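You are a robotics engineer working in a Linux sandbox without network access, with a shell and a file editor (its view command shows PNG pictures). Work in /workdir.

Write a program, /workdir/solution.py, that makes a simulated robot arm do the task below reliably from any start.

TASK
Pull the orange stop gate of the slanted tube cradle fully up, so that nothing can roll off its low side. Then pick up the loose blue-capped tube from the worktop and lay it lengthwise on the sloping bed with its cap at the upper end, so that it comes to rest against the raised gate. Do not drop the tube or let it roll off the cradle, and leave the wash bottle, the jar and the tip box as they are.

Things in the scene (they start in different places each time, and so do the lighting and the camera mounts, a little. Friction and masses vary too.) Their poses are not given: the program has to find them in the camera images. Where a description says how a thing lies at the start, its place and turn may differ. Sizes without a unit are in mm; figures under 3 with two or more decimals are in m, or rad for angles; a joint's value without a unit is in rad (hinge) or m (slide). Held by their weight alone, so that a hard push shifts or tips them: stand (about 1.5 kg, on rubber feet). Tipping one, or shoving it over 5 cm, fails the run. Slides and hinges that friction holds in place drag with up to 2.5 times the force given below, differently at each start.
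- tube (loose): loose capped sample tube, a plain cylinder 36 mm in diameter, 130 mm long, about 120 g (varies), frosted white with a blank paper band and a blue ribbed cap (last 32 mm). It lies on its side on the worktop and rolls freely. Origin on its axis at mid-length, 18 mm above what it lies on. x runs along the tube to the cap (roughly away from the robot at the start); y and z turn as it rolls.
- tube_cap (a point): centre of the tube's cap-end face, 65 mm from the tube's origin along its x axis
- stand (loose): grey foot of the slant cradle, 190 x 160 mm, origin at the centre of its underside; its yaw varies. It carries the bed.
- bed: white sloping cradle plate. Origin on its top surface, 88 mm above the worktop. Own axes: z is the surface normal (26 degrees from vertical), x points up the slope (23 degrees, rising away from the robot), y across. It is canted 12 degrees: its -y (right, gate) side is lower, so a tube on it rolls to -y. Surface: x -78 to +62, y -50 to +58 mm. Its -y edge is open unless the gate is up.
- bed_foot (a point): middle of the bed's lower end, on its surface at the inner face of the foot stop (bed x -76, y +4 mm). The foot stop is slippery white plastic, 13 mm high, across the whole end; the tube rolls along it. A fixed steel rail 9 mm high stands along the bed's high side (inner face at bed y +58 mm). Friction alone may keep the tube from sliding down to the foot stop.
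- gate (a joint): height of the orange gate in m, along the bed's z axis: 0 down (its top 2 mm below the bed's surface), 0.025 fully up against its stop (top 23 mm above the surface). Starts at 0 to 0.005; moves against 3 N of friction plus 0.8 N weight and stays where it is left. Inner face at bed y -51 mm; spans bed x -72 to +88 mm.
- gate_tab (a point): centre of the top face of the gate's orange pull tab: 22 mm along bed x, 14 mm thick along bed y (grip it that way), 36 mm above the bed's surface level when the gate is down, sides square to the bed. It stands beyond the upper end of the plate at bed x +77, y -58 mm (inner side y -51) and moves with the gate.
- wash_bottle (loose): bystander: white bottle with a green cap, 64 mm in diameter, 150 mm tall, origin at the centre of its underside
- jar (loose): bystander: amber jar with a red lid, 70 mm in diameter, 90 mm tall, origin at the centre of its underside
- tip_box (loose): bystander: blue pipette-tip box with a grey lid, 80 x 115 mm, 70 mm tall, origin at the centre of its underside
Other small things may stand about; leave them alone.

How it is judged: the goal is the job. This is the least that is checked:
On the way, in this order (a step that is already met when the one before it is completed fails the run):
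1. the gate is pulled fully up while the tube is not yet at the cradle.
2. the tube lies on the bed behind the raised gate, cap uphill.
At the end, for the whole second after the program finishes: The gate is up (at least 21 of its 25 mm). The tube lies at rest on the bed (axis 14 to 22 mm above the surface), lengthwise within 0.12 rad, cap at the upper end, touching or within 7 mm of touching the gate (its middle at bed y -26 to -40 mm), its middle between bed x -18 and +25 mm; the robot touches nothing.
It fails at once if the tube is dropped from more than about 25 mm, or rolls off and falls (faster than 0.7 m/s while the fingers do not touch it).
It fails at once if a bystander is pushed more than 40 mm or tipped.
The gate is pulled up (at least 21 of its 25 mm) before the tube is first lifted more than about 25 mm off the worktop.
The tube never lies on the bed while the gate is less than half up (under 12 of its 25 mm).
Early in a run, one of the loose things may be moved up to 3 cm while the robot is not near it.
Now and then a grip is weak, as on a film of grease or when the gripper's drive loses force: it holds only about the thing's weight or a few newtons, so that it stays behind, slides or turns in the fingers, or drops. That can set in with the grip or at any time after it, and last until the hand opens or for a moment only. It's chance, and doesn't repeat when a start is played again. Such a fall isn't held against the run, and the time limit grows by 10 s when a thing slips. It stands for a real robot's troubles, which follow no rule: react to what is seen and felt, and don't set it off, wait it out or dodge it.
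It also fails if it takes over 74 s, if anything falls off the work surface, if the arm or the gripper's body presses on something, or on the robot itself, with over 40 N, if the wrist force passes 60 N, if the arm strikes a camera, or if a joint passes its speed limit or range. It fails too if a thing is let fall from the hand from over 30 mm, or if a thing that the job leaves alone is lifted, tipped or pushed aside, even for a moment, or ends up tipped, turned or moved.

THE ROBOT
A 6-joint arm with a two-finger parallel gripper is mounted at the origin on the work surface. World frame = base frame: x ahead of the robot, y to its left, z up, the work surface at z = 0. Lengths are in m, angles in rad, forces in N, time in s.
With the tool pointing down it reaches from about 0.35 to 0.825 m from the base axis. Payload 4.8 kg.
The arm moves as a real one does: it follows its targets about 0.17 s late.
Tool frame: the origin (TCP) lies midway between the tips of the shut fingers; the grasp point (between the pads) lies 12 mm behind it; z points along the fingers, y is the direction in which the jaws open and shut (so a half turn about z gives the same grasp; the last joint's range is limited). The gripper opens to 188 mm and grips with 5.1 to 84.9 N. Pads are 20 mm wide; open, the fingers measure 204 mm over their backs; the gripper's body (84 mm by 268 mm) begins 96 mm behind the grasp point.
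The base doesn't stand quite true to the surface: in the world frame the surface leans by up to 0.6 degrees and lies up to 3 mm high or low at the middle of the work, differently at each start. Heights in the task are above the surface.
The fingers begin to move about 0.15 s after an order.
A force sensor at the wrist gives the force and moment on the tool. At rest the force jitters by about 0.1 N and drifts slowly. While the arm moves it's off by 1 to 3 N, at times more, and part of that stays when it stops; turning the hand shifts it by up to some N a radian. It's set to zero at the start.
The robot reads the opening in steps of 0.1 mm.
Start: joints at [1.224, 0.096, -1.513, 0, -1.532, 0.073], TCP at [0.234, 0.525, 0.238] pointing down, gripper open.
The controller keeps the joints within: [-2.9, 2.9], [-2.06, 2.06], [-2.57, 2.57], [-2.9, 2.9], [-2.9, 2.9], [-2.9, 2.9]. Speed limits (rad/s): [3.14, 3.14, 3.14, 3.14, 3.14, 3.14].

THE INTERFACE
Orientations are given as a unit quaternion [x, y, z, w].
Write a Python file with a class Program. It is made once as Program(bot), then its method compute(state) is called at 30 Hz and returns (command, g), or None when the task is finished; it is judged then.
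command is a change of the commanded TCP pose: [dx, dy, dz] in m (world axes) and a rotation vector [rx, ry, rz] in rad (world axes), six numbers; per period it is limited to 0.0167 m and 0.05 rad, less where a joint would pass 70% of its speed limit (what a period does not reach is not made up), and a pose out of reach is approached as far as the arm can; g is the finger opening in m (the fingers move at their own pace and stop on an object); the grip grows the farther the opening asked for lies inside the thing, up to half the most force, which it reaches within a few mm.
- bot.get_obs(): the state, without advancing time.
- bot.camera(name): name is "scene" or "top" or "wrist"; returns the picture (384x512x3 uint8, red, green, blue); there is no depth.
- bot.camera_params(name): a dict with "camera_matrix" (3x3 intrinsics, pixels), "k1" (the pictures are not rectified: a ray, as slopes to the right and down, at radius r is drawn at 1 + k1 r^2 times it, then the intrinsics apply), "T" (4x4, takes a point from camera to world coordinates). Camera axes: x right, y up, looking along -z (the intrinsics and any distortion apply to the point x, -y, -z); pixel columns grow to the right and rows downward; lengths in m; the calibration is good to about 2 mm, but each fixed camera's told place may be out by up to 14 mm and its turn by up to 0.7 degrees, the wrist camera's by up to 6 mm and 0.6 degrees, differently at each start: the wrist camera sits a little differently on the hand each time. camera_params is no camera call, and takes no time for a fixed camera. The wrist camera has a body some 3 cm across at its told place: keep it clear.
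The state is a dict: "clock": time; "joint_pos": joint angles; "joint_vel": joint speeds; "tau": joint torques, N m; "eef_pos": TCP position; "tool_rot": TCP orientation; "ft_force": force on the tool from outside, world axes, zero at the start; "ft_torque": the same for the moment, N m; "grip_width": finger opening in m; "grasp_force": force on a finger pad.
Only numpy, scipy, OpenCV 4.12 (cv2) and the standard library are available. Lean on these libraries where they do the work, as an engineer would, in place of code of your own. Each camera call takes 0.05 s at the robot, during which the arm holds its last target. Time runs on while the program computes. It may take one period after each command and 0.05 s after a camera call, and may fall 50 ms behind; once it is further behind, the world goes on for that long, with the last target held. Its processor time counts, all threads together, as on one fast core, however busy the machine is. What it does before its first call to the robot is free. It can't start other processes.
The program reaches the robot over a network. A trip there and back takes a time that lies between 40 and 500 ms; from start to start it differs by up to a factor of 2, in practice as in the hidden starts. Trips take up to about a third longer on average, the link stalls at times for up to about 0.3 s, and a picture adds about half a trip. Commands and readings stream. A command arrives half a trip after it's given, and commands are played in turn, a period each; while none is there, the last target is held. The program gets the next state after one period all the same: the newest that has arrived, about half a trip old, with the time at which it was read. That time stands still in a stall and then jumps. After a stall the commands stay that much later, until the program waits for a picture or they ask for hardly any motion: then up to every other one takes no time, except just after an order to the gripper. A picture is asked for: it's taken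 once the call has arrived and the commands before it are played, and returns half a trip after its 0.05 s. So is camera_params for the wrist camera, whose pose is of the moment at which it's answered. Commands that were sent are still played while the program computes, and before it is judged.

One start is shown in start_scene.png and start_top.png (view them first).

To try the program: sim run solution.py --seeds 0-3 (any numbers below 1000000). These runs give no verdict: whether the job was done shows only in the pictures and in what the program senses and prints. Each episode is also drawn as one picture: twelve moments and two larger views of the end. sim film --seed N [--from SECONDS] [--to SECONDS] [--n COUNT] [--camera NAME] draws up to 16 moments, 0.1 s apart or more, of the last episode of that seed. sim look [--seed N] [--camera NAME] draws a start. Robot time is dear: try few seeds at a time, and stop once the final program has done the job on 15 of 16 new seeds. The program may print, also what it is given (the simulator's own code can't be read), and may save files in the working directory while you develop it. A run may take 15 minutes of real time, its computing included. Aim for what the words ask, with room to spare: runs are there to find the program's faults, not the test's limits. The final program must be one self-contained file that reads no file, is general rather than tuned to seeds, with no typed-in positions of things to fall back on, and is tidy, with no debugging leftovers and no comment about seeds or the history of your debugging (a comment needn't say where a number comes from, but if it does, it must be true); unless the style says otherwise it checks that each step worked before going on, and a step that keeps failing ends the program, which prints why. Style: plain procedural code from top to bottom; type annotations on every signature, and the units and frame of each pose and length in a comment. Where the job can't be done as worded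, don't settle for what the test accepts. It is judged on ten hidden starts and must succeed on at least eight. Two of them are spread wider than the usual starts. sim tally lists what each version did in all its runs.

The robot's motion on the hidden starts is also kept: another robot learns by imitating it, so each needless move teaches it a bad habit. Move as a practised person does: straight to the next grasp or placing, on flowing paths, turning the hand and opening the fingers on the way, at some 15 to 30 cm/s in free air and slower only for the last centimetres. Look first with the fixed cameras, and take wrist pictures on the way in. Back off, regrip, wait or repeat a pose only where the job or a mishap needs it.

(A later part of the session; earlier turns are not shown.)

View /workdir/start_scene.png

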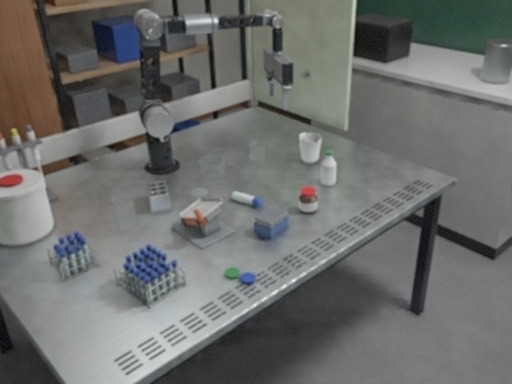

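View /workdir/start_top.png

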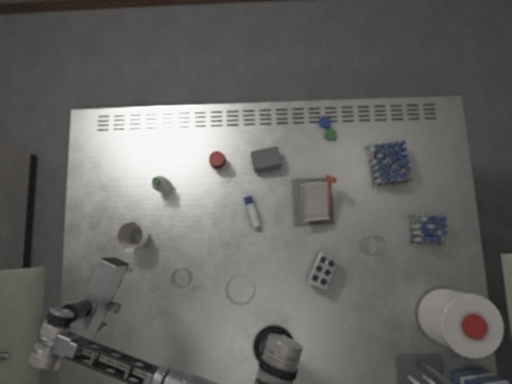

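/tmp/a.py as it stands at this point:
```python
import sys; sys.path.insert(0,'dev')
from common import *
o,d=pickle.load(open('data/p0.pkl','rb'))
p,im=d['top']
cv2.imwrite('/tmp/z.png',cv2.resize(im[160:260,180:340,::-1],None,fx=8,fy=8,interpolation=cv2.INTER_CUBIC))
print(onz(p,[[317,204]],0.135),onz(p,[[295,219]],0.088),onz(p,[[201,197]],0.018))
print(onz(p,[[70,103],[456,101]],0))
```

```bash
cd /workdir; cat > solution.py <<'E'
"""Raise the cradle's gate, then lay the blue-capped tube on the bed behind it.

Things are located by fitting the outlines of simple solids to the pictures: roughly
in the top camera, then finely in the wrist camera on the way to each of them.

Units are m, rad, s and N unless a comment says otherwise. Short names for data:
  pose    [x, y, z, yaw, pitch, roll] of the TCP in the world frame; with all angles
          zero the fingers point down and tool x is world x
  frame   4x4 matrix that takes points from a thing's own frame to its parent's
  cradle  [x, y, z, yaw, gate]: bed origin and heading in the world frame, gate height
  tube    frame of the tube (x towards the cap, z away from what it lies on)
"""
import itertools
from dataclasses import dataclass
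from typing import Any, Callable, Generator, NamedTuple, Optional

import cv2
import numpy as np
from scipy.interpolate import BSpline
from scipy.optimize import least_squares
from scipy.spatial.transform import Rotation

Array = np.ndarray
Command = tuple[list[float], float]  # TCP step (m, rad, world axes), finger opening (m)
Steps = Generator[Command, None, Any]
Solid = tuple[Array, int]  # corners of a convex body (m), and the cue its outline shows in

# Cues: picture channels that are higher inside a solid than around it. ANY has an
# outline of either sign; UNSEEN solids only hide others.
ORANGE, BLUE, DARK, LIGHT, ANY, UNSEEN = range(6)

# The things
BED_HEIGHT = 0.088  # m, bed origin above the worktop
BED_TILT = np.radians([-23.0, 12.0])  # rad, pitch and roll of the bed after its yaw
TAB_TOP = np.array([0.077, -0.058, 0.036])  # m, bed frame, with the gate down
TAB_THICKNESS = 0.014  # m
GATE_TRAVEL = 0.025  # m, along bed z
GATE_UP = 0.0228  # m, least measured gate height that counts as fully up
TUBE_RADIUS = 0.018  # m
CAP_MIDDLE = 0.049  # m, along tube x
BOTTLE_HEIGHT = 0.150  # m, above the worktop

# The plan
REACH = (0.30, 0.87)  # m from the base axis, where things are searched for
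TAB_VIEW = np.array([0.045, -0.040, 0.105])  # m, TCP in the bed frame
TAB_DEPTH = 0.022  # m, fingertips below the top of the tab
TUBE_VIEW_HEIGHT = 0.175  # m, TCP above the worktop, clear of the wash bottle
TUBE_DEPTH = 0.011  # m, fingertips beyond the tube's axis
LAY_AT = np.array([-0.005, -0.019, TUBE_RADIUS])  # m, bed frame; a finger fits by the gate
OPEN_TO_LOOK, OPEN_FOR_TAB, OPEN_FOR_TUBE, OPEN_BY_GATE = 0.090, 0.040, 0.064, 0.042  # m
SQUEEZE = 0.009  # m, opening asked for inside a thing
TRIES = 4

# Motion
PERIOD = 1 / 30  # s
SPEED, TURN_RATE, ACCELERATION = 0.28, 1.0, 0.9  # m/s, rad/s, m/s^2
BUMP_FORCE = 14.0  # N, ends an approach
POINT_DOWN = np.diag([1.0, -1.0, -1.0, 1.0])  # half a turn about x


class Failure(Exception):
    """A step that cannot be completed."""


class View(NamedTuple):
    """A picture, split into cues, with the camera that took it."""
    cues: Array  # one plane per cue; the median grey is 100
    rgb: Array  # white-balanced, on the same scale
    matrix: Array  # intrinsics, pixels
    distortion: Array
    camera: Array  # frame of the camera in the world, OpenCV axes
    cover: list[Solid]  # parts of the robot in front of the scene, world frame


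@dataclass
class Arm:
    """What is known of the robot."""
    bot: Any
    state: dict
    pose: Array  # commanded
    opening: float  # m, commanded
    lens: dict  # wrist camera parameters
    mount: Array  # frame of the wrist camera in the tool frame, looking along -z


# ---------------------------------------------------------------- geometry

def frame(place: Any = (0, 0, 0), angles: Any = (0, 0, 0)) -> Array:
    """Frame at `place` (m) turned by yaw, pitch and roll (rad), both in its parent's frame."""
    result = np.eye(4)
    result[:3, :3] = Rotation.from_euler("ZYX", angles).as_matrix()
    result[:3, 3] = place
    return result


def apply(transform: Array, points: Any) -> Array:
    """Points (m) taken from a frame to its parent's."""
    return np.asarray(points) @ transform[:3, :3].T + transform[:3, 3]


def tool_frame(state: dict) -> Array:
    """Measured frame of the tool in the world."""
    result = frame(state["eef_pos"])
    result[:3, :3] = Rotation.from_quat(state["tool_rot"]).as_matrix()
    return result


def pose_of(tool: Array) -> Array:
    """Pose for a tool frame in the world, with the yaw that the last joint can reach."""
    yaw, pitch, roll = Rotation.from_matrix((tool @ POINT_DOWN)[:3, :3]).as_euler("ZYX")
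    bearing = np.arctan2(tool[1, 3], tool[0, 3])  # rad, from the base
    return np.r_[tool[:3, 3], bearing + (yaw - bearing + np.pi) % (2 * np.pi) - np.pi, pitch, roll]


def backed(pose: Array, distance: float) -> Array:
    """The pose drawn back along the fingers by `distance` (m)."""
    return pose + np.r_[frame(angles=pose[3:])[:3, 2] * distance, 0, 0, 0]


def bed_frame(cradle: Array) -> Array:
    """Frame of the bed in the world."""
    return frame(cradle[:3], (cradle[3], *BED_TILT))


def over_bed(cradle: Array, place: Any) -> Array:
    """Pose square to the bed with the TCP at `place` (m, bed frame)."""
    return pose_of(bed_frame(cradle) @ frame(place) @ POINT_DOWN)


def box(x: tuple, y: tuple, z: tuple) -> Array:
    """Corners (m) of a box whose limits are given in mm."""
    return np.array(list(itertools.product(x, y, z)), float) / 1000


def cylinder(x: tuple, radius: float) -> Array:
    """Rim points (m) of a cylinder along x, with its ends at `x` (mm) and `radius` in m."""
    turn = np.linspace(0, 2 * np.pi, 24, endpoint=False)
    rim = radius * np.c_[np.zeros(24), np.cos(turn), np.sin(turn)]
    return np.vstack([rim + (end / 1000, 0, 0) for end in x])


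def cradle_solids(cradle: Array) -> list[Solid]:
    """The cradle in the world frame, front to back as seen from above, the gate first."""
    lift = cradle[4] * 1000  # mm
    parts = [  # mm, bed frame
        (box((66.5, 87), (-64.5, -51.5), (lift, lift + 35.5)), ORANGE),  # tab
        (box((-72, 66.5), (-57, -51), (min(0, lift - 2), lift - 2)), ORANGE),  # gate over the bed
        (box((-78, 62), (57, 64), (0, 9)), UNSEEN),  # rail
        (box((-76,), (-50, 58), (0, 13)), DARK),  # inner face of the foot stop
        (box((-82, -76), (-50, 58), (0, 13)), UNSEEN),  # foot stop
        (box((-76, 62), (-50, 58), (0,)), LIGHT),  # bed surface
        (box((-72, 87), (-57, -51), (lift - 29, lift - 2)), ORANGE),  # whole gate
        (box((-82, 62), (-50, 64), (-12, 0)), UNSEEN),  # bed plate
    ]
    bed, level = bed_frame(cradle), frame(cradle[:3], (cradle[3], 0, 0))
    stand = apply(level, box((-95, 95), (-80, 80), (-87, -78)))  # mm from the bed origin
    return [(apply(bed, corners), cue) for corners, cue in parts] + [(stand, DARK)]


def tube_solids(tube: Array, eye: Array) -> list[Solid]:
    """Cap and body in the world frame, front to back as seen from `eye` (m, world frame)."""
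    cap = (apply(tube, cylinder((33, 65), TUBE_RADIUS)), BLUE)
    body = (apply(tube, cylinder((-65, 33), TUBE_RADIUS)), ANY)
    return [cap, body] if (eye - tube[:3, 3]) @ tube[:3, 0] > 0.033 else [body, cap]


def finger_boxes(opening: float) -> list[Array]:
    """Corners (m, tool frame) of the tip and the root of both fingers at `opening` (m)."""
    half = opening * 500  # mm
    return [corners for side in (-1, 1) for corners in (
        box((-10, 10), (side * half, side * (half + 9)), (-62, 0)),
        box((-13, 13), (side * (half + 2), side * (half + 19)), (-112, -59)))]


# ---------------------------------------------------------------- fitting solids to a picture

def make_view(picture: Array, lens: dict, camera: Array, cover: list[Solid]) -> View:
    """View for a picture taken from the frame `camera` (in the world, looking along -z)."""
    gain = 100 / np.maximum(np.median(picture[::8, ::8].reshape(-1, 3), axis=0), 1)
    rgb = cv2.GaussianBlur(picture * gain.astype(np.float32), (0, 0), 0.8)
    red, green, blue = cv2.split(rgb)
    grey = (red + green + blue) / 3
    return View(np.stack([red - blue, blue - red, -grey, grey, grey]), rgb,
                np.array(lens["camera_matrix"], float), np.array([lens["k1"], 0, 0, 0], float),
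                camera @ POINT_DOWN, cover)


def project(view: View, points: Array, distorted: bool = True) -> Array:
    """Pixels at which points (m, world frame) are drawn."""
    local = (np.atleast_2d(points) - view.camera[:3, 3]) @ view.camera[:3, :3]
    zero = np.zeros(3)
    return cv2.projectPoints(local, zero, zero, view.matrix, view.distortion * distorted)[0][:, 0]


def on_plane(view: View, pixel: Array, plane: Array) -> Array:
    """Point (m, world frame) of the xy plane of the frame `plane` that a pixel shows."""
    slopes = cv2.undistortPoints(np.array([[pixel]], float), view.matrix, view.distortion)[0, 0]
    eye, ray = view.camera[:3, 3], view.camera[:3, :3] @ (*slopes, 1)
    return eye + ray * ((plane[:3, 3] - eye) @ plane[:3, 2]) / (ray @ plane[:3, 2])


def sample(plane: Array, pixels: Array) -> Array:
    """Values of a picture plane at a two-dimensional array of pixels."""
    return cv2.remap(plane, pixels.astype(np.float32), None, cv2.INTER_LINEAR,
                     borderMode=cv2.BORDER_REPLICATE)


def outline(view: View, solids: list[Solid]) -> tuple[Array, Array, Array]:
    """Points on the visible outlines of solids that are listed front to back.

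    Returns their weights on the stacked corners, their outward normals in the picture
    and their cues.
    """
    corners = np.vstack([solid for solid, _ in solids])
    flat = project(view, corners, distorted=False)
    hulls, rows, first = [], [], 0
    for index, (solid, cue) in enumerate(solids):
        start = first + cv2.convexHull(flat[first:first + len(solid)].astype(np.float32),
                                       returnPoints=False).ravel()
        first += len(solid)
        end = np.roll(start, -1)
        side = flat[end] - flat[start]
        length = np.linalg.norm(side, axis=1) + 1e-9  # pixels
        normal = np.c_[side[:, 1], -side[:, 0]] / length[:, None]
        hulls.append((normal, (flat[start] * normal).sum(axis=1)))
        if cue != UNSEEN:
            along = np.interp(np.arange(0.5, length.sum(), 3.0), np.r_[0, np.cumsum(length)],
                              np.arange(len(length) + 1))
            edge = along.astype(int)
            rows.append(np.c_[along - edge, normal[edge], start[edge], end[edge],
                              np.tile((index, cue), (len(edge), 1))])
    table = np.vstack(rows)
    share, normals = table[:, 0], table[:, 1:3]
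    start, end, owner, cues = table[:, 3:].astype(int).T
    mix = np.zeros((len(table), len(corners)))
    mix[np.arange(len(table)), start] = 1 - share
    mix[np.arange(len(table)), end] = share
    points, pixels = mix @ flat, project(view, mix @ corners)
    visible = np.all((pixels > 3) & (pixels < np.array(view.rgb.shape[1::-1]) - 4), axis=1)
    has_backdrop = np.zeros(len(table), bool)
    for index, (normal, offset) in enumerate(hulls):
        inner = ((points - 0.7 * normals) @ normal.T - offset).max(axis=1)  # pixels outside it
        outer = ((points + 1.5 * normals) @ normal.T - offset).max(axis=1)
        backdrop = (owner < index) & (outer < 0) & ~has_backdrop
        has_backdrop |= backdrop
        visible &= ~(backdrop & (cues == solids[index][1]))
        visible &= (owner <= index) | (np.minimum(inner, outer) > 1)
    return mix[visible], normals[visible], cues[visible]


def find_edges(view: View, pixels: Array, normals: Array, cues: Array,
               reach: float) -> tuple[Array, Array]:
    """Nearest clear edges within `reach` pixels along the normals, and their clarity (0 to 1)."""
    offsets = np.arange(-reach - 1, reach + 1.1, 0.5)  # pixels
    lines = pixels[:, None] + offsets[None, :, None] * normals[:, None]
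    profiles = np.zeros(lines.shape[:2])
    for cue in np.unique(cues):
        profiles[cues == cue] = sample(view.cues[cue], lines[cues == cue])
    fall, offsets = (profiles[:, :-4] - profiles[:, 4:]) / 2, offsets[2:-2]
    fall[cues == ANY] = np.abs(fall[cues == ANY])
    best = np.argmax(fall * np.exp(-0.5 * (offsets / reach) ** 2), axis=1)
    peak = np.clip(best, 1, len(offsets) - 2)
    before, at, after = (fall[np.arange(len(peak)), peak + k] for k in (-1, 0, 1))
    nudge = np.clip((before - after) / np.minimum(2 * (before - 2 * at + after), -1e-6), -1, 1)
    edges = pixels + (offsets[peak] + nudge / 2)[:, None] * normals
    return edges, np.clip((at - 1.5) / 3, 0, 1) * (best == peak)


def fit(view: View, model: Callable[[Array], list[Solid]], guess: Array, spread: Any,
        reaches: tuple) -> tuple[Array, Array]:
    """Parameters that lay the model's outlines on the picture's edges.

    `spread` is how far each parameter is expected to lie from `guess`, and `reaches` how
    far (pixels) each round looks for edges. Also returns, per cue, the share of the
    outline that the picture bears out.
    """
    def corners(scaled: Array) -> Array:
        return np.vstack([solid for solid, _ in view.cover + model(guess + scaled * spread)])

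    def misses(scaled: Array) -> Array:
        return ((project(view, mix @ corners(scaled)) - edges) * normals).sum(axis=1)

    def cost(scaled: Array) -> Array:
        return np.r_[clarity * reach / 4 * np.arcsinh(misses(scaled) * 4 / reach), scaled]

    found = np.zeros(len(guess))
    for reach in reaches:
        mix, normals, cues = outline(view, view.cover + model(guess + found * spread))
        if len(cues) < 12:
            return guess, np.zeros(UNSEEN)
        edges, clarity = find_edges(view, project(view, mix @ corners(found)), normals, cues, reach)
        found = least_squares(cost, found, max_nfev=4, ftol=1e-2).x
    borne_out = np.bincount(cues, clarity * (np.abs(misses(found)) < 1.2), UNSEEN)
    return guess + found * spread, borne_out / np.maximum(np.bincount(cues, None, UNSEEN), 8)


# ---------------------------------------------------------------- finding the things

def calibrate_mount(picture: Array, lens: dict, told: Array, opening: float) -> Array:
    """Frame of the wrist camera in the tool frame, corrected by where it sees the pads."""
    half = opening * 500  # mm
    pads = [box((-8.8, 8.8), (side * half, side * (half + 2.7)), (-61.5, -1))  # mm, tool frame
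            for side in (-1, 1)]

    def corrected(error: Array) -> Array:
        return told @ frame(error[:3], error[3:])  # m and rad, camera frame

    def model(error: Array) -> list[Solid]:
        return [(apply(told @ np.linalg.inv(corrected(error)), pad), DARK) for pad in pads]

    error, support = fit(make_view(picture, lens, told, []), model, np.zeros(6),
                         [0.004] * 3 + [0.005] * 3, (16, 10, 5, 2))
    if support[DARK] < 0.5:
        raise Failure("the wrist camera does not show the finger pads")
    return corrected(error)


def within_reach(place: Array) -> bool:
    """Whether a place (m, world frame) is in the area that the arm works in."""
    return bool(REACH[0] < np.hypot(place[0], place[1]) < REACH[1] and place[0] > 0)


def orange_detail(view: View) -> Array:
    """Picture plane that is high on narrow orange things, but not on red ones."""
    red, green, blue = cv2.split(view.rgb)
    orange = np.clip(np.minimum(red - blue, 3 * (green - blue)), 0, 50)
    return cv2.GaussianBlur(orange, (0, 0), 1) - cv2.GaussianBlur(orange, (0, 0), 6)


def cradle_at(view: View, pixel: Array, yaw: float) -> Array:
    """Cradle with heading `yaw` (rad, world frame) whose lowered tab is drawn at `pixel`."""
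    cradle = np.array([0, 0, BED_HEIGHT, yaw, 0.0025])
    tab = apply(bed_frame(cradle), TAB_TOP)  # m, world frame
    cradle[:2] = (on_plane(view, pixel, frame(tab)) - tab)[:2]
    return cradle


def match_gate(view: View, detail: Array, tab: Array, yaws: Array,
               reach: int) -> tuple[float, Array]:
    """Score and cradle of the best match of the gate within `reach` pixels of the pixel `tab`."""
    matches = []
    for yaw in yaws:
        shapes = [project(view, solid) for solid, _ in cradle_solids(cradle_at(view, tab, yaw))[:2]]
        corner = np.vstack(shapes).min(axis=0) - 1
        size = np.minimum(np.vstack(shapes).max(axis=0) - corner + 2, 400).astype(int)
        template = np.zeros(size[::-1], np.float32)
        for shape in shapes:
            hull = cv2.convexHull(((shape - corner) * 16).astype(np.int32))
            cv2.fillConvexPoly(template, hull, 1, shift=4)
        window = cv2.getRectSubPix(detail, (size + 2 * reach).tolist(),
                                   (corner + (size - 1) / 2).tolist())
        _, score, _, shift = cv2.minMaxLoc(cv2.matchTemplate(window, template, cv2.TM_CCORR))
        matches.append((score / np.sqrt(template.sum()), cradle_at(view, tab + shift - reach, yaw)))
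    return max(matches, key=lambda match: match[0])


def spot_cradle(view: View) -> Optional[Array]:
    """Rough cradle from a fixed camera."""
    detail = orange_detail(view)
    peaks = np.argwhere((detail == cv2.dilate(detail, np.ones((15, 15)))) & (detail > 5))
    peaks = sorted(peaks, key=lambda peak: -detail[peak[0], peak[1]])
    tabs = [peak[::-1] for peak in peaks[:30] if within_reach(cradle_at(view, peak[::-1], 0))]
    matches = [match_gate(view, detail, tab, np.radians(np.arange(-60, 61, 8)), 8)
               for tab in tabs[:2]]
    if not matches:
        return None
    guess = max(matches, key=lambda match: match[0])[1]
    return fit(view, cradle_solids, guess, [0.01, 0.01, 0.001, 0.1, 0.0005], (3, 2))[0]


def locate_cradle(view: View, rough: Array) -> Optional[Array]:
    """Cradle from a wrist picture, given one that may be some centimetres out."""
    detail, guess = orange_detail(view), rough
    for turns, reach in (((-0.14, 0, 0.14), 100), ((-0.05, 0, 0.05), 10)):  # rad, pixels
        tab = project(view, apply(bed_frame(guess), TAB_TOP))[0]
        _, guess = match_gate(view, detail, tab, guess[3] + np.array(turns), reach)
    cradle, support = fit(view, cradle_solids, guess, [0.01, 0.01, 0.002, 0.1, 0.002], (8, 4, 2))
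    return cradle if support[ORANGE] > 0.5 else None


def track_cradle(view: View, last: Array, gates: tuple) -> Optional[Array]:
    """Cradle that has hardly moved, from a wrist picture; `gates` are heights (m) to try."""
    fits = []
    for gate in gates:
        fits.append(fit(view, cradle_solids, np.r_[last[:4], gate],
                        [0.004, 0.004, 0.001, 0.03, 0.005], (6, 3, 2)))
        if fits[-1][1][ORANGE] > 0.8 and fits[-1][1][LIGHT] > 0.6:
            break
    cradle, support = max(fits, key=lambda found: found[1][ORANGE] + found[1][LIGHT] / 2)
    return cradle if support[ORANGE] > 0.5 else None


def blobs(view: View, channel: int, excess: float) -> list[tuple[Array, int]]:
    """Centre (pixels) and area of patches where one colour exceeds the others by a share."""
    colours = list(cv2.split(view.rgb))
    colour = colours.pop(channel)
    mask = colour - np.maximum(*colours) > excess * colour + 3
    mask = cv2.morphologyEx(mask.astype(np.uint8), cv2.MORPH_OPEN, np.ones((3, 3)))
    _, _, stats, centres = cv2.connectedComponentsWithStats(mask)
    return list(zip(centres[1:], stats[1:, cv2.CC_STAT_AREA]))


def seen_area(view: View, place: Array, pixels: int) -> float:
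    """Area (m^2) that a number of pixels cover at `place` (m, world frame)."""
    return float(pixels * ((place - view.camera[:3, 3]) @ view.camera[:3, 2]
                           / view.matrix[0, 0]) ** 2)


def tube_heading(view: View, cap: Array) -> float:
    """Heading (rad, in the frame `cap` at the cap's middle) with the clearest tube behind it."""
    headings = np.radians(np.arange(0, 360, 5))
    along, across = np.meshgrid(np.linspace(-0.105, -0.025, 9), np.linspace(-0.028, 0.028, 15))
    strip = np.c_[along.ravel(), across.ravel(), np.zeros(along.size)]  # m from the cap's middle
    points = np.einsum("hij,pj->hpi", Rotation.from_euler("z", headings).as_matrix(), strip)
    pixels = project(view, apply(cap, points.reshape(-1, 3))).reshape(len(headings), -1, 2)
    rgb = sample(view.rgb, pixels).reshape(len(headings), *along.shape, 3)
    grey, tint = rgb.mean(axis=3), (rgb[..., 1] - rgb[..., 0]).mean(axis=2)
    steps = np.abs(np.median(grey[:, 2:] - grey[:, :-2], axis=2))
    sides = np.sqrt(steps[:, :4].max(axis=1) * steps[:, -4:].max(axis=1))
    greener = tint[:, 4:-4].mean(axis=1) - tint[:, [0, -1]].mean(axis=1)
    return float(headings[np.argmax(sides + 3 * greener)])


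def find_tube(view: View, surface: Array, extent: float) -> Optional[Array]:
    """Tube (world frame) that lies on the frame `surface`, within `extent` (m) of its origin."""
    def lying(place: Array) -> Array:
        return surface @ frame(place[:3], (place[3], 0, 0))  # m and rad, surface frame

    def model(place: Array) -> list[Solid]:
        return tube_solids(lying(place), view.camera[:3, 3])

    best, best_score = None, 0.8
    for pixel, area in blobs(view, 2, 0.12):
        cap = on_plane(view, pixel, surface @ frame((0, 0, TUBE_RADIUS)))  # m, world frame
        local = apply(np.linalg.inv(surface), cap)  # m, surface frame
        if not (within_reach(cap) and np.hypot(*local[:2]) < extent
                and 0.0005 < seen_area(view, cap, area) < 0.0026):
            continue
        heading = tube_heading(view, surface @ frame(local))
        guess = np.r_[local - CAP_MIDDLE * np.array([np.cos(heading), np.sin(heading), 0]), heading]
        width = np.sqrt(area)  # pixels
        place, support = fit(view, model, guess, [0.01, 0.01, 0.0015, 0.15],
                             (max(2, round(width / 6)), max(2, round(width / 12)), 2))
        if support[BLUE] > 0.5 and support[BLUE] + support[ANY] > best_score:
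            best, best_score = lying(place), support[BLUE] + support[ANY]
    return best


def find_held_tube(view: View, tool: Array, depth: float) -> Optional[Array]:
    """Frame of the tube in the tool frame, if it was gripped `depth` (m) behind the fingertips."""
    def held(slip: Array) -> Array:
        # slip: drop along tool z (m), turn about the pads (rad), slide along the tube (m)
        return (frame((0, 0, slip[0] - depth), (0, slip[1], 0)) @ frame((slip[2], 0, 0))
                @ POINT_DOWN)

    def model(slip: Array) -> list[Solid]:
        return tube_solids(tool @ held(slip), view.camera[:3, 3])

    fits = []
    for turn, slide in ((0, 0), (0, -0.015), (0, 0.015), (0.3, 0), (-0.3, 0), (0, -0.03)):
        fits.append(fit(view, model, np.array([0, turn, slide]), [0.003, 0.05, 0.01], (12, 5, 2)))
        if fits[-1][1][BLUE] > 0.8:
            break
    slip, support = max(fits, key=lambda found: found[1][BLUE])
    return held(slip) if support[BLUE] > 0.55 else None


def bottle_points(view: View) -> Array:
    """Points (m, world frame) on the upper part of what may be the green-capped wash bottle."""
    upright = frame(angles=(0, -np.pi / 2, 0))
    shape = apply(upright, np.vstack([cylinder((-60, -45, -30), 0.032), cylinder((-15, 0), 0.02)]))
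    points = [np.empty((0, 3))]
    for pixel, area in blobs(view, 1, 0.1):
        top = on_plane(view, pixel, frame((0, 0, BOTTLE_HEIGHT - 0.005)))
        if 0.0002 < seen_area(view, top, area) < 0.003:
            points.append(shape + (top[0], top[1], BOTTLE_HEIGHT))
    return np.vstack(points)


def cradle_points(cradle: Array) -> Array:
    """Points (m, world frame) along the edges and diagonals of the cradle's parts."""
    return np.vstack([np.linspace(start, end, 14) for solid, _ in cradle_solids(cradle)
                      for start, end in itertools.combinations(solid, 2)])


def plan_grasp(tube: Array, obstacles: Array) -> tuple[Array, float, float]:
    """Pose, opening (m) and depth (m) of the most upright grasp that clears the obstacles.

    The obstacles are points (m, world frame); the hand leans about the tube's axis.
    """
    plans = []
    for lean, opening in [(0, OPEN_FOR_TUBE)] + [(angle, 0.050) for angle in
                                                 (0, 0.17, -0.17, 0.33, -0.33)]:  # rad, m
        depth = max(TUBE_DEPTH - (opening / 2 + 0.008) * abs(np.sin(lean)) + 0.002 * (lean != 0),
                    0.005)
        tool = tube @ frame(angles=(0, 0, lean)) @ POINT_DOWN @ frame((0, 0, depth))
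        local = apply(np.linalg.inv(tool), obstacles)
        gaps = []
        for part, margin in [(box((-42, 42), (-134, 134), (-200, -108)), 0.015)] + [
                (finger, 0.003) for finger in finger_boxes(opening)]:  # m
            low = np.r_[part.min(axis=0)[:2], -1.0]  # the part sweeps in along tool z
            outside = np.maximum(low - local, local - part.max(axis=0))
            gaps.append(outside.max(axis=1).min() - margin)
        plans.append((min(*gaps, 0), pose_of(tool), opening, depth))
        if min(gaps) >= 0:
            break
    gap, pose, opening, depth = max(plans, key=lambda plan: plan[0])
    if gap < -0.012:
        raise Failure("there is no room for the hand around the tube")
    bearing = np.arctan2(pose[1], pose[0])  # rad
    pose[3] = np.clip(pose[3], bearing - 2.7, bearing + 2.95)
    return pose, opening, depth


def lies_right(tube: Array, cradle: Array) -> bool:
    """Whether the tube (world frame) lies lengthwise against the gate with its cap uphill."""
    local = np.linalg.inv(bed_frame(cradle)) @ tube
    return bool(-0.018 < local[0, 3] < 0.023 and -0.040 < local[1, 3] < -0.027
                and local[0, 0] > np.cos(0.11))


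# ---------------------------------------------------------------- moving

def step_to(arm: Arm, pose: Array) -> Command:
    """Command that takes the commanded pose to `pose`."""
    turn = Rotation.from_euler("ZYX", pose[3:]) * Rotation.from_euler("ZYX", arm.pose[3:]).inv()
    change = np.r_[pose[:3] - arm.pose[:3], turn.as_rotvec()]
    arm.pose = pose
    return change.tolist(), float(arm.opening)


def timed_path(poses: list[Array], first_speed: float, last_speed: float) -> Array:
    """One pose per period on a smooth curve from the first pose to the last, drawn by the rest.

    The speeds (m/s) limit the first and the last 15 mm.
    """
    degree = min(2, len(poses) - 1)
    knots = np.r_[[0] * degree, np.linspace(0, 1, len(poses) - degree + 1), [1] * degree]
    curve = BSpline(knots, np.array(poses), degree)(np.linspace(0, 1, 200))
    moves = np.diff(curve, axis=0) * np.repeat([1, SPEED / TURN_RATE], 3)  # turns count as m
    lengths = np.maximum(*np.linalg.norm(moves.reshape(-1, 2, 3), axis=2).T) + 1e-9
    gone = np.r_[0, np.cumsum(lengths)]
    bend = np.linalg.norm(np.diff(moves / lengths[:, None], axis=0), axis=1) / lengths[1:]  # 1/m
    limit = np.r_[0, np.minimum(SPEED, np.sqrt(ACCELERATION / (bend + 1e-9))), 0]  # m/s
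    limit = np.minimum(limit, np.where(gone < 0.015, first_speed, SPEED))
    limit = np.minimum(limit, np.where(gone > gone[-1] - 0.015, last_speed, SPEED))
    speed = np.sqrt(np.min(limit ** 2 + 2 * ACCELERATION * np.abs(gone[:, None] - gone), axis=1))
    times = np.r_[0, np.cumsum(2 * lengths / (speed[1:] + speed[:-1]))]
    ticks = np.arange(-3 * PERIOD, times[-1] + 5 * PERIOD, PERIOD)
    return np.column_stack([np.convolve(np.interp(ticks, times, axis), np.ones(5) / 5, "valid")
                            for axis in curve.T])


def glide(arm: Arm, poses: list[Array], first_speed: float = SPEED, last_speed: float = SPEED,
          stop: Optional[Callable[[], bool]] = None) -> Steps:
    """Move to the last pose by way of the others. Brakes and returns False once `stop` holds."""
    for pose in timed_path([arm.pose, *poses], first_speed, last_speed):
        if stop is not None and stop():
            return False
        yield step_to(arm, pose)
    return True


def hold(arm: Arm, seconds: float, until: Callable[[], bool] = lambda: False) -> Steps:
    """Keep the pose for at most `seconds`; returns whether `until` came true."""
    for _ in range(round(seconds / PERIOD)):
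        if until():
            return True
        yield step_to(arm, arm.pose)
    return False


def push_exceeds(arm: Arm, direction: Array, limit: float) -> Callable[[], bool]:
    """Test of whether the force along `direction` (world axes) has grown by `limit` (N)."""
    start = np.array(arm.state["ft_force"])
    return lambda: bool((np.array(arm.state["ft_force"]) - start) @ direction > limit)


def grip(arm: Arm, thickness: float) -> Steps:
    """Close on a thing of `thickness` (m); returns whether it is between the pads."""
    arm.opening = thickness - SQUEEZE
    yield from hold(arm, 2.0, lambda: arm.state["grip_width"] < thickness - SQUEEZE / 2 or (
        arm.state["grip_width"] < thickness + 0.002 and arm.state["grasp_force"] > 15))
    return abs(arm.state["grip_width"] - thickness) < 0.004


def release(arm: Arm, opening: float) -> Steps:
    """Open the fingers to `opening` (m) and wait until they are nearly there."""
    arm.opening = opening
    if not (yield from hold(arm, 2.5, lambda: arm.state["grip_width"] > opening - 0.003)):
        raise Failure("the fingers do not open")


def wrist_view(arm: Arm, settle: float = 0.2) -> Steps:
    """Wrist picture once the arm has had `settle` (s) to catch up with its target."""
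    yield from hold(arm, settle)
    picture = arm.bot.camera("wrist")
    arm.state = arm.bot.get_obs()
    tool = tool_frame(arm.state)
    arm.pose = pose_of(tool)
    body = box((-100, 18), (-134, 134), (-190, -110))  # mm, tool frame, as the camera sees it
    cover = [(apply(tool, part), UNSEEN) for part in (body, *finger_boxes(arm.state["grip_width"]))]
    return make_view(picture, arm.lens, tool @ arm.mount, cover)


def fixed_view(bot: Any, name: str) -> View:
    """Picture from a fixed camera."""
    lens = bot.camera_params(name)
    return make_view(bot.camera(name), lens, np.array(lens["T"]), [])


# ---------------------------------------------------------------- the job

def survey(bot: Any) -> tuple[Array, Array, Array]:
    """Rough cradle, tube and wash bottle points (world frame) from the fixed cameras."""
    cradle = tube = None
    bottle = np.empty((0, 3))
    for name in ("top", "scene", "top"):
        view = fixed_view(bot, name)
        cradle = spot_cradle(view) if cradle is None else cradle
        tube = find_tube(view, frame(), REACH[1]) if tube is None else tube
        bottle = np.vstack([bottle, bottle_points(view)])
        if cradle is not None and tube is not None:
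            return cradle, tube, bottle
    raise Failure(f"the fixed cameras do not show the {'cradle' if cradle is None else 'tube'}")


def approach_cradle(arm: Arm, rough: Array) -> Steps:
    """Bring the hand near the tab; returns the cradle as the wrist camera sees it there."""
    arm.opening = OPEN_TO_LOOK
    for attempt in range(TRIES):
        goal = over_bed(rough, TAB_VIEW + attempt * np.array([-0.02, 0.015, 0.025]))
        middle = (arm.pose + goal) / 2
        middle[:2] *= max(1, 0.45 / np.hypot(*middle[:2]))  # stay 0.45 m from the base axis
        middle[2] = max(arm.pose[2], goal[2])
        yield from glide(arm, [middle, goal])
        cradle = locate_cradle((yield from wrist_view(arm)), rough)
        if cradle is not None:
            return cradle
    raise Failure("the wrist camera does not show the cradle")


def raise_gate(arm: Arm, cradle: Array) -> Steps:
    """Pull the gate up by its tab; returns the cradle, with the open fingers still at the tab."""
    for attempt in range(TRIES):
        normal = bed_frame(cradle)[:3, 2]
        grasp = over_bed(cradle, TAB_TOP + (0, 0, cradle[4] - TAB_DEPTH))
        way_in = [backed(grasp, 0.055), backed(grasp, 0.025)] if attempt == 0 else []
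        arm.opening = OPEN_FOR_TAB
        arrived = yield from glide(arm, [*way_in, grasp], last_speed=0.07,
                                   stop=push_exceeds(arm, normal, BUMP_FORCE))
        if arrived and (yield from grip(arm, TAB_THICKNESS)):
            stroke = GATE_TRAVEL - cradle[4] + 0.002  # m, a little over to meet the stop
            yield from glide(arm, [backed(grasp, stroke)], first_speed=0.05, last_speed=0.025,
                             stop=push_exceeds(arm, -normal, 20.0))
            yield from hold(arm, 0.1)
        yield from release(arm, OPEN_FOR_TAB)
        view = yield from wrist_view(arm, settle=0)
        seen = track_cradle(view, cradle, (GATE_TRAVEL, 0.003, 0.011, 0.018))
        if seen is None:
            raise Failure("the cradle is out of sight after the pull")
        cradle = seen
        print(f"gate at {cradle[4] * 1000:.1f} mm")
        if cradle[4] > GATE_UP:
            return cradle
    raise Failure("the gate does not come up")


def approach_tube(arm: Arm, rough: Array, cradle: Array) -> Steps:
    """Bring the hand over the tube, a little short of it; returns the wrist view there."""
    goal = pose_of(frame(rough[:3, 3], (np.arctan2(rough[1, 0], rough[0, 0]), 0, 0)) @ POINT_DOWN)
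    short = arm.pose[:2] - goal[:2]  # m, world frame
    goal[:2] += short * min(1, 0.035 / (np.linalg.norm(short) + 1e-9))
    goal[2] = max(TUBE_VIEW_HEIGHT, rough[2, 3] + 0.1)
    way_out = []
    if arm.pose[2] < goal[2] - 0.01:
        way_out = [backed(arm.pose, 0.02), backed(arm.pose, max(0.055, goal[2] - arm.pose[2]))]
    yield from glide(arm, [*way_out, goal])
    return (yield from wrist_view(arm))


def look_for_tube(view: View, cradle: Array) -> Optional[Array]:
    """Tube (world frame) on the bed or on the worktop."""
    tube = find_tube(view, bed_frame(cradle), 0.10)
    if tube is None:
        tube = find_tube(view, frame((0, 0, (cradle[2] - BED_HEIGHT) / 2)), REACH[1])
    return tube


def tube_lost(arm: Arm) -> bool:
    """Whether the fingers have closed past the tube."""
    return bool(arm.state["grip_width"] < 2 * TUBE_RADIUS - SQUEEZE / 2)


def transfer_tube(arm: Arm, tube: Array, cradle: Array, bottle: Array) -> Steps:
    """Pick the tube up and lay it on the bed; returns why not, or None."""
    grasp, arm.opening, depth = plan_grasp(tube, np.vstack([bottle, cradle_points(cradle)]))
    if not (yield from glide(arm, [backed(grasp, 0.10), backed(grasp, 0.04), grasp],
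                             last_speed=0.07, stop=push_exceeds(arm, tube[:3, 2], BUMP_FORCE))):
        return "the fingers met something on the way to the tube"
    if not (yield from grip(arm, 2 * TUBE_RADIUS)):
        return "the fingers missed the tube"

    above = over_bed(cradle, LAY_AT + (0, 0.02, 0.04))
    over_rail = over_bed(cradle, LAY_AT + (0, 0.11, 0.055))
    lifted = backed(grasp, max(0.06, 0.165 - grasp[2]))
    lifted[3:] += 0.2 * (above[3:] - grasp[3:])
    if not (yield from glide(arm, [backed(grasp, 0.05), lifted, over_rail, above],
                             first_speed=0.12, stop=lambda: tube_lost(arm))):
        return "the tube slipped out"

    view = yield from wrist_view(arm)
    tool = tool_frame(arm.state)
    held = None if tube_lost(arm) else find_held_tube(view, tool, depth)
    if held is None:
        return "the tube is not where it was gripped"
    cover = view.cover + [(solid, UNSEEN) for solid, _ in tube_solids(tool @ held, tool[:3, 3])]
    seen = track_cradle(view._replace(cover=cover), cradle, (GATE_TRAVEL,))
    cradle = cradle if seen is None else seen
    bed = bed_frame(cradle)
    laid = bed @ frame(LAY_AT) @ np.linalg.inv(held)
    poses = [pose_of(frame(bed[:3, 2] * height) @ laid) for height in (0.03, 0.015, -0.001)]
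    yield from glide(arm, poses, last_speed=0.03, stop=push_exceeds(arm, bed[:3, 2], 5.0))
    yield from release(arm, OPEN_BY_GATE)
    yield from glide(arm, [backed(arm.pose, 0.08)], first_speed=0.05)
    return None


def job(arm: Arm) -> Steps:
    """The whole task."""
    cradle, tube, bottle = survey(arm.bot)
    arm.mount = calibrate_mount(arm.bot.camera("wrist"), arm.lens, arm.mount,
                                arm.state["grip_width"])
    cradle = yield from approach_cradle(arm, cradle)
    cradle = yield from raise_gate(arm, cradle)
    arm.opening = OPEN_FOR_TUBE
    view = yield from approach_tube(arm, tube, cradle)
    tube = look_for_tube(view, cradle)
    if tube is None:
        raise Failure("no tube")
    trouble = yield from transfer_tube(arm, tube, cradle, np.vstack([bottle, bottle_points(view)]))
    print(trouble)
    view = yield from wrist_view(arm)
    tube = look_for_tube(view, cradle)
    print(tube is not None and lies_right(tube, cradle))


class Program:
    """Plays the job, one command per period."""

    def __init__(self, bot: Any) -> None:
        lens = bot.camera_params("wrist")
        state = bot.get_obs()
        tool = tool_frame(state)
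        self.arm = Arm(bot, state, pose_of(tool), state["grip_width"], lens,
                       np.linalg.inv(tool) @ np.array(lens["T"]))
        self.steps = job(self.arm)

    def compute(self, state: dict) -> Optional[Command]:
        self.arm.state = state
        try:
            return next(self.steps, None)
        except Failure as failure:
            print(f"Stopped: {failure}.")
            return None
E
cat > dev/top_test.py <<'E'
import sys,pickle,time; sys.path.insert(0,'.')
from solution import *
import solution as S, glob
np.set_printoptions(precision=3,suppress=True,linewidth=160)
o,d=pickle.load(open('data/p0.pkl','rb')); lens=d['top'][0]
F=S.fit; sup=[]
def ff(*a):
    r=F(*a); sup.append(r[1]); return r
S.fit=ff
I=[]; N=len(glob.glob('data/look/top_*.png'))
for i in range(N):
    im=cv2.imread(f'data/look/top_{i}.png'); t=time.process_time()
    v=make_view(im[...,::-1],lens,lens['T'],[]); sup.clear(); c=spot_cradle(v); t1=time.process_time(); tb=find_tube(v,frame(),.87); b=bottle_points(v); t2=time.process_time()
    pl=None
    if tb is not None and c is not None:
        try: pl=plan_grasp(tb,np.vstack([b,cradle_points(c)])); pl=(pl[0][5].round(2),pl[1])
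        except Failure as e: pl=e
    print(i,c[[0,1,3]],None if tb is None else np.r_[tb[:2,3],np.arctan2(tb[1,0],tb[0,0])],sup[0][[0,2,3]],[s[[1,4]] for s in sup[1:]],len(b)//120,pl,round(t1-t,2),round(t2-t1,2))
    big=cv2.resize(im,None,fx=2,fy=2,interpolation=cv2.INTER_CUBIC)
    so=[s for s in cradle_solids(c) if s[1] in(ORANGE,DARK)]+([] if tb is None else tube_solids(tb,v.camera[:3,3]))+[(p,0) for p in b.reshape(-1,120,3)]
    for s,_ in so: cv2.polylines(big,[cv2.convexHull(((project(v,s)+.5)*2).astype(np.int32))],True,(0,255,0),1)
    I.append(cv2.resize(big[220:560,260:780],None,fx=.75,fy=.75,interpolation=cv2.INTER_AREA))
I=I[-40:]
cv2.imwrite('/tmp/z.png',cv2.vconcat([cv2.hconcat(I[5*k:5*k+5]) for k in range(8)]))
E
OMP_NUM_THREADS=1 python3 dev/top_test.py
```

View /tmp/z.png

```text
0 [ 0.505 -0.128 -0.35 ] [0.597 0.241 0.053] [0.611 0.982 1.   ] [array([0.875, 0.586])] 2 (np.float64(0.0), 0.064) 0.04 0.02
1 [ 0.611 -0.052  0.328] [ 0.514  0.163 -0.262] [0.47  0.885 1.   ] [array([1.   , 0.621])] 2 (np.float64(0.0), 0.064) 0.04 0.02
2 [ 0.471 -0.239 -0.29 ] [ 0.539  0.186 -0.56 ] [0.504 0.721 1.   ] [array([1.   , 0.573])] 2 (np.float64(0.0), 0.064) 0.04 0.02
3 [ 0.503 -0.177  0.024] [0.423 0.208 0.331] [0.331 0.877 1.   ] [array([0.75 , 0.698])] 2 (np.float64(0.0), 0.064) 0.04 0.02
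4 [ 0.53  -0.168 -0.321] [0.504 0.312 0.53 ] [0.449 0.857 1.   ] [array([0.874, 0.435])] 2 (np.float64(0.0), 0.064) 0.04 0.02
5 [ 0.639 -0.159 -0.159] [ 0.674  0.245 -2.437] [0.312 0.869 1.   ] [array([1.   , 0.244])] 2 (np.float64(0.0), 0.064) 0.04 0.02
6 [ 0.557 -0.081 -0.112] [0.512 0.225 0.172] [0.309 0.855 1.   ] [array([0.75, 0.56])] 2 (np.float64(0.0), 0.064) 0.04 0.02
7 [ 0.586 -0.146 -0.222] [0.549 0.189 0.558] [0.312 0.869 0.5  ] [array([0.875, 0.565])] 2 (np.float64(0.0), 0.064) 0.04 0.02
8 [ 0.592 -0.169  0.146] [ 0.488  0.21  -0.571] [0.366 0.949 1.   ] [array([0.931, 0.647])] 2 (np.float64(0.0), 0.064) 0.04 0.02
9 [ 0.507 -0.214  0.226] [ 0.601  0.236 -0.308] [0.627 0.86  1.   ] [array([1.   , 0.702]), array([0.677, 0.83 ])] 2 (np.float64(0.0), 0.064) 0.04 0.03
10 [ 0.534 -0.264 -0.292] [ 0.46   0.245 -0.247] [0.345 0.864 1.   ] [array([0.794, 0.646])] 2 (np.float64(0.0), 0.064) 0.04 0.02
11 [ 0.599 -0.249 -0.318] [0.548 0.044 0.198] [0.303 0.74  1.   ] [array([0.875, 0.522])] 2 (np.float64(0.0), 0.064) 0.04 0.02
12 [ 0.639 -0.074 -0.247] [0.582 0.177 0.284] [0.415 0.867 1.   ] [array([0.872, 0.409]), array([0.007, 0.665])] 2 (np.float64(0.0), 0.064) 0.04 0.03
13 [ 0.624 -0.121 -0.164] None [0.328 0.851 1.   ] [] 2 None 0.04 0.01
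14 [ 0.646 -0.107  0.21 ] [ 0.597  0.16  -0.197] [0.383 0.869 1.   ] [array([1.   , 0.591])] 2 (np.float64(0.0), 0.064) 0.04 0.02
15 [ 0.545 -0.105 -0.347] [0.517 0.122 0.074] [0.299 0.839 1.   ] [array([0.625, 0.454])] 0 (np.float64(0.0), 0.064) 0.03 0.02
16 [ 0.606 -0.218 -0.094] [ 0.436  0.245 -0.462] [0.337 0.864 1.   ] [array([1.   , 0.737]), array([0.495, 0.719]), array([0.558, 0.508])] 2 (np.float64(0.0), 0.064) 0.04 0.05
17 [ 0.565 -0.187 -0.122] [0.489 0.077 0.121] [0.327 0.884 1.   ] [array([0.875, 0.487])] 2 (np.float64(0.0), 0.064) 0.04 0.02
18 [ 0.605 -0.184 -0.338] [0.521 0.191 0.066] [0.312 0.885 1.   ] [array([0.875, 0.641])] 2 (np.float64(0.0), 0.064) 0.04 0.02
19 [ 0.647 -0.106 -0.327] [ 0.545  0.132 -0.765] [0.425 0.867 1.   ] [array([0.832, 0.627]), array([0.397, 0.541])] 1 (np.float64(0.0), 0.064) 0.04 0.04
20 [ 0.497 -0.18  -0.01 ] [0.44  0.231 0.148] [0.447 0.867 1.   ] [array([0.875, 0.812]), array([0.685, 0.514])] 2 (np.float64(0.0), 0.064) 0.04 0.04
21 [ 0.588 -0.125 -0.268] None [0.45  0.817 0.625] [] 1 None 0.04 0.01
22 [ 0.482 -0.166  0.161] [ 0.573  0.216 -0.408] [0.432 0.574 0.125] [array([0.817, 0.522])] 2 (np.float64(0.0), 0.064) 0.04 0.02
23 [ 0.602 -0.213 -0.311] [0.6   0.194 0.546] [0.301 0.869 0.737] [array([0.86 , 0.727])] 2 (np.float64(0.0), 0.064) 0.04 0.02
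24 [ 0.605 -0.144 -0.023] None [0.312 0.847 1.   ] [] 1 None 0.04 0.01
25 [ 0.492 -0.246  1.018] [ 0.405  0.183 -0.53 ] [0.221 0.085 0.   ] [array([0.478, 0.576]), array([0.743, 0.592])] 0 (np.float64(0.0), 0.064) 0.03 0.04
26 [ 0.573 -0.219  0.106] [ 0.461 -0.626 -1.701] [0.321 0.862 1.   ] [array([0.837, 0.507]), array([0.677, 0.739])] 2 (np.float64(0.0), 0.064) 0.04 0.03
27 [ 0.592 -0.23  -0.167] [0.755 0.168 3.054] [0.403 0.864 1.   ] [array([0.833, 0.397])] 2 (np.float64(0.0), 0.064) 0.04 0.02
28 [ 0.545 -0.224 -0.345] [0.447 0.314 0.746] [0.326 0.871 1.   ] [array([0.875, 0.54 ])] 2 (np.float64(0.0), 0.064) 0.04 0.02
29 [ 0.533 -0.172 -0.147] [ 0.502  0.076 -1.087] [0.312 0.869 0.875] [array([0.949, 0.804])] 2 (np.float64(0.0), 0.064) 0.04 0.02
30 [ 0.557 -0.222  0.081] [ 0.498  0.072 -0.358] [0.38  0.862 1.   ] [array([1.   , 0.609]), array([0.101, 0.612])] 2 (np.float64(0.0), 0.064) 0.04 0.03
31 [ 0.56  -0.208 -0.062] [0.479 0.041 0.619] [0.339 0.841 1.   ] [array([0.875, 0.609])] 2 (np.float64(0.0), 0.064) 0.04 0.02
32 [ 0.612 -0.265 -0.112] [0.495 0.202 0.321] [0.612 0.912 1.   ] [array([0.823, 0.826])] 2 (np.float64(0.0), 0.064) 0.04 0.02
33 [ 0.677 -0.101 -0.225] [ 0.464  0.136 -0.225] [0.539 0.787 1.   ] [array([0.849, 0.897])] 2 (np.float64(0.0), 0.064) 0.04 0.02
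34 [ 0.543 -0.174  0.068] [0.585 0.2   0.012] [0.252 0.867 1.   ] [array([0.429, 0.474]), array([0.801, 0.424]), array([0.567, 0.649])] 0 (np.float64(0.0), 0.064) 0.03 0.05
35 [ 0.606 -0.198  0.321] [ 0.571  0.089 -0.048] [0.324 0.964 1.   ] [array([0.989, 0.682])] 2 (np.float64(0.0), 0.064) 0.04 0.02
36 [ 0.516 -0.126 -0.096] [ 0.507  0.185 -0.724] [0.422 0.852 0.375] [array([0.899, 0.646])] 1 (np.float64(0.0), 0.064) 0.04 0.02
37 [ 0.555 -0.101  0.17 ] [ 0.389  0.304 -0.51 ] [0.413 0.867 0.75 ] [array([0.99 , 0.684])] 2 (np.float64(0.0), 0.064) 0.04 0.02
38 [ 0.6   -0.113  0.06 ] [ 0.541  0.165 -0.335] [0.412 0.835 1.   ] [array([0.989, 0.572])] 2 (np.float64(0.0), 0.064) 0.04 0.02
39 [ 0.609 -0.183 -0.162] [0.554 0.046 0.461] [0.373 0.836 0.781] [array([0.836, 0.803]), array([0.579, 0.792])] 2 (np.float64(0.0), 0.064) 0.04 0.04
```

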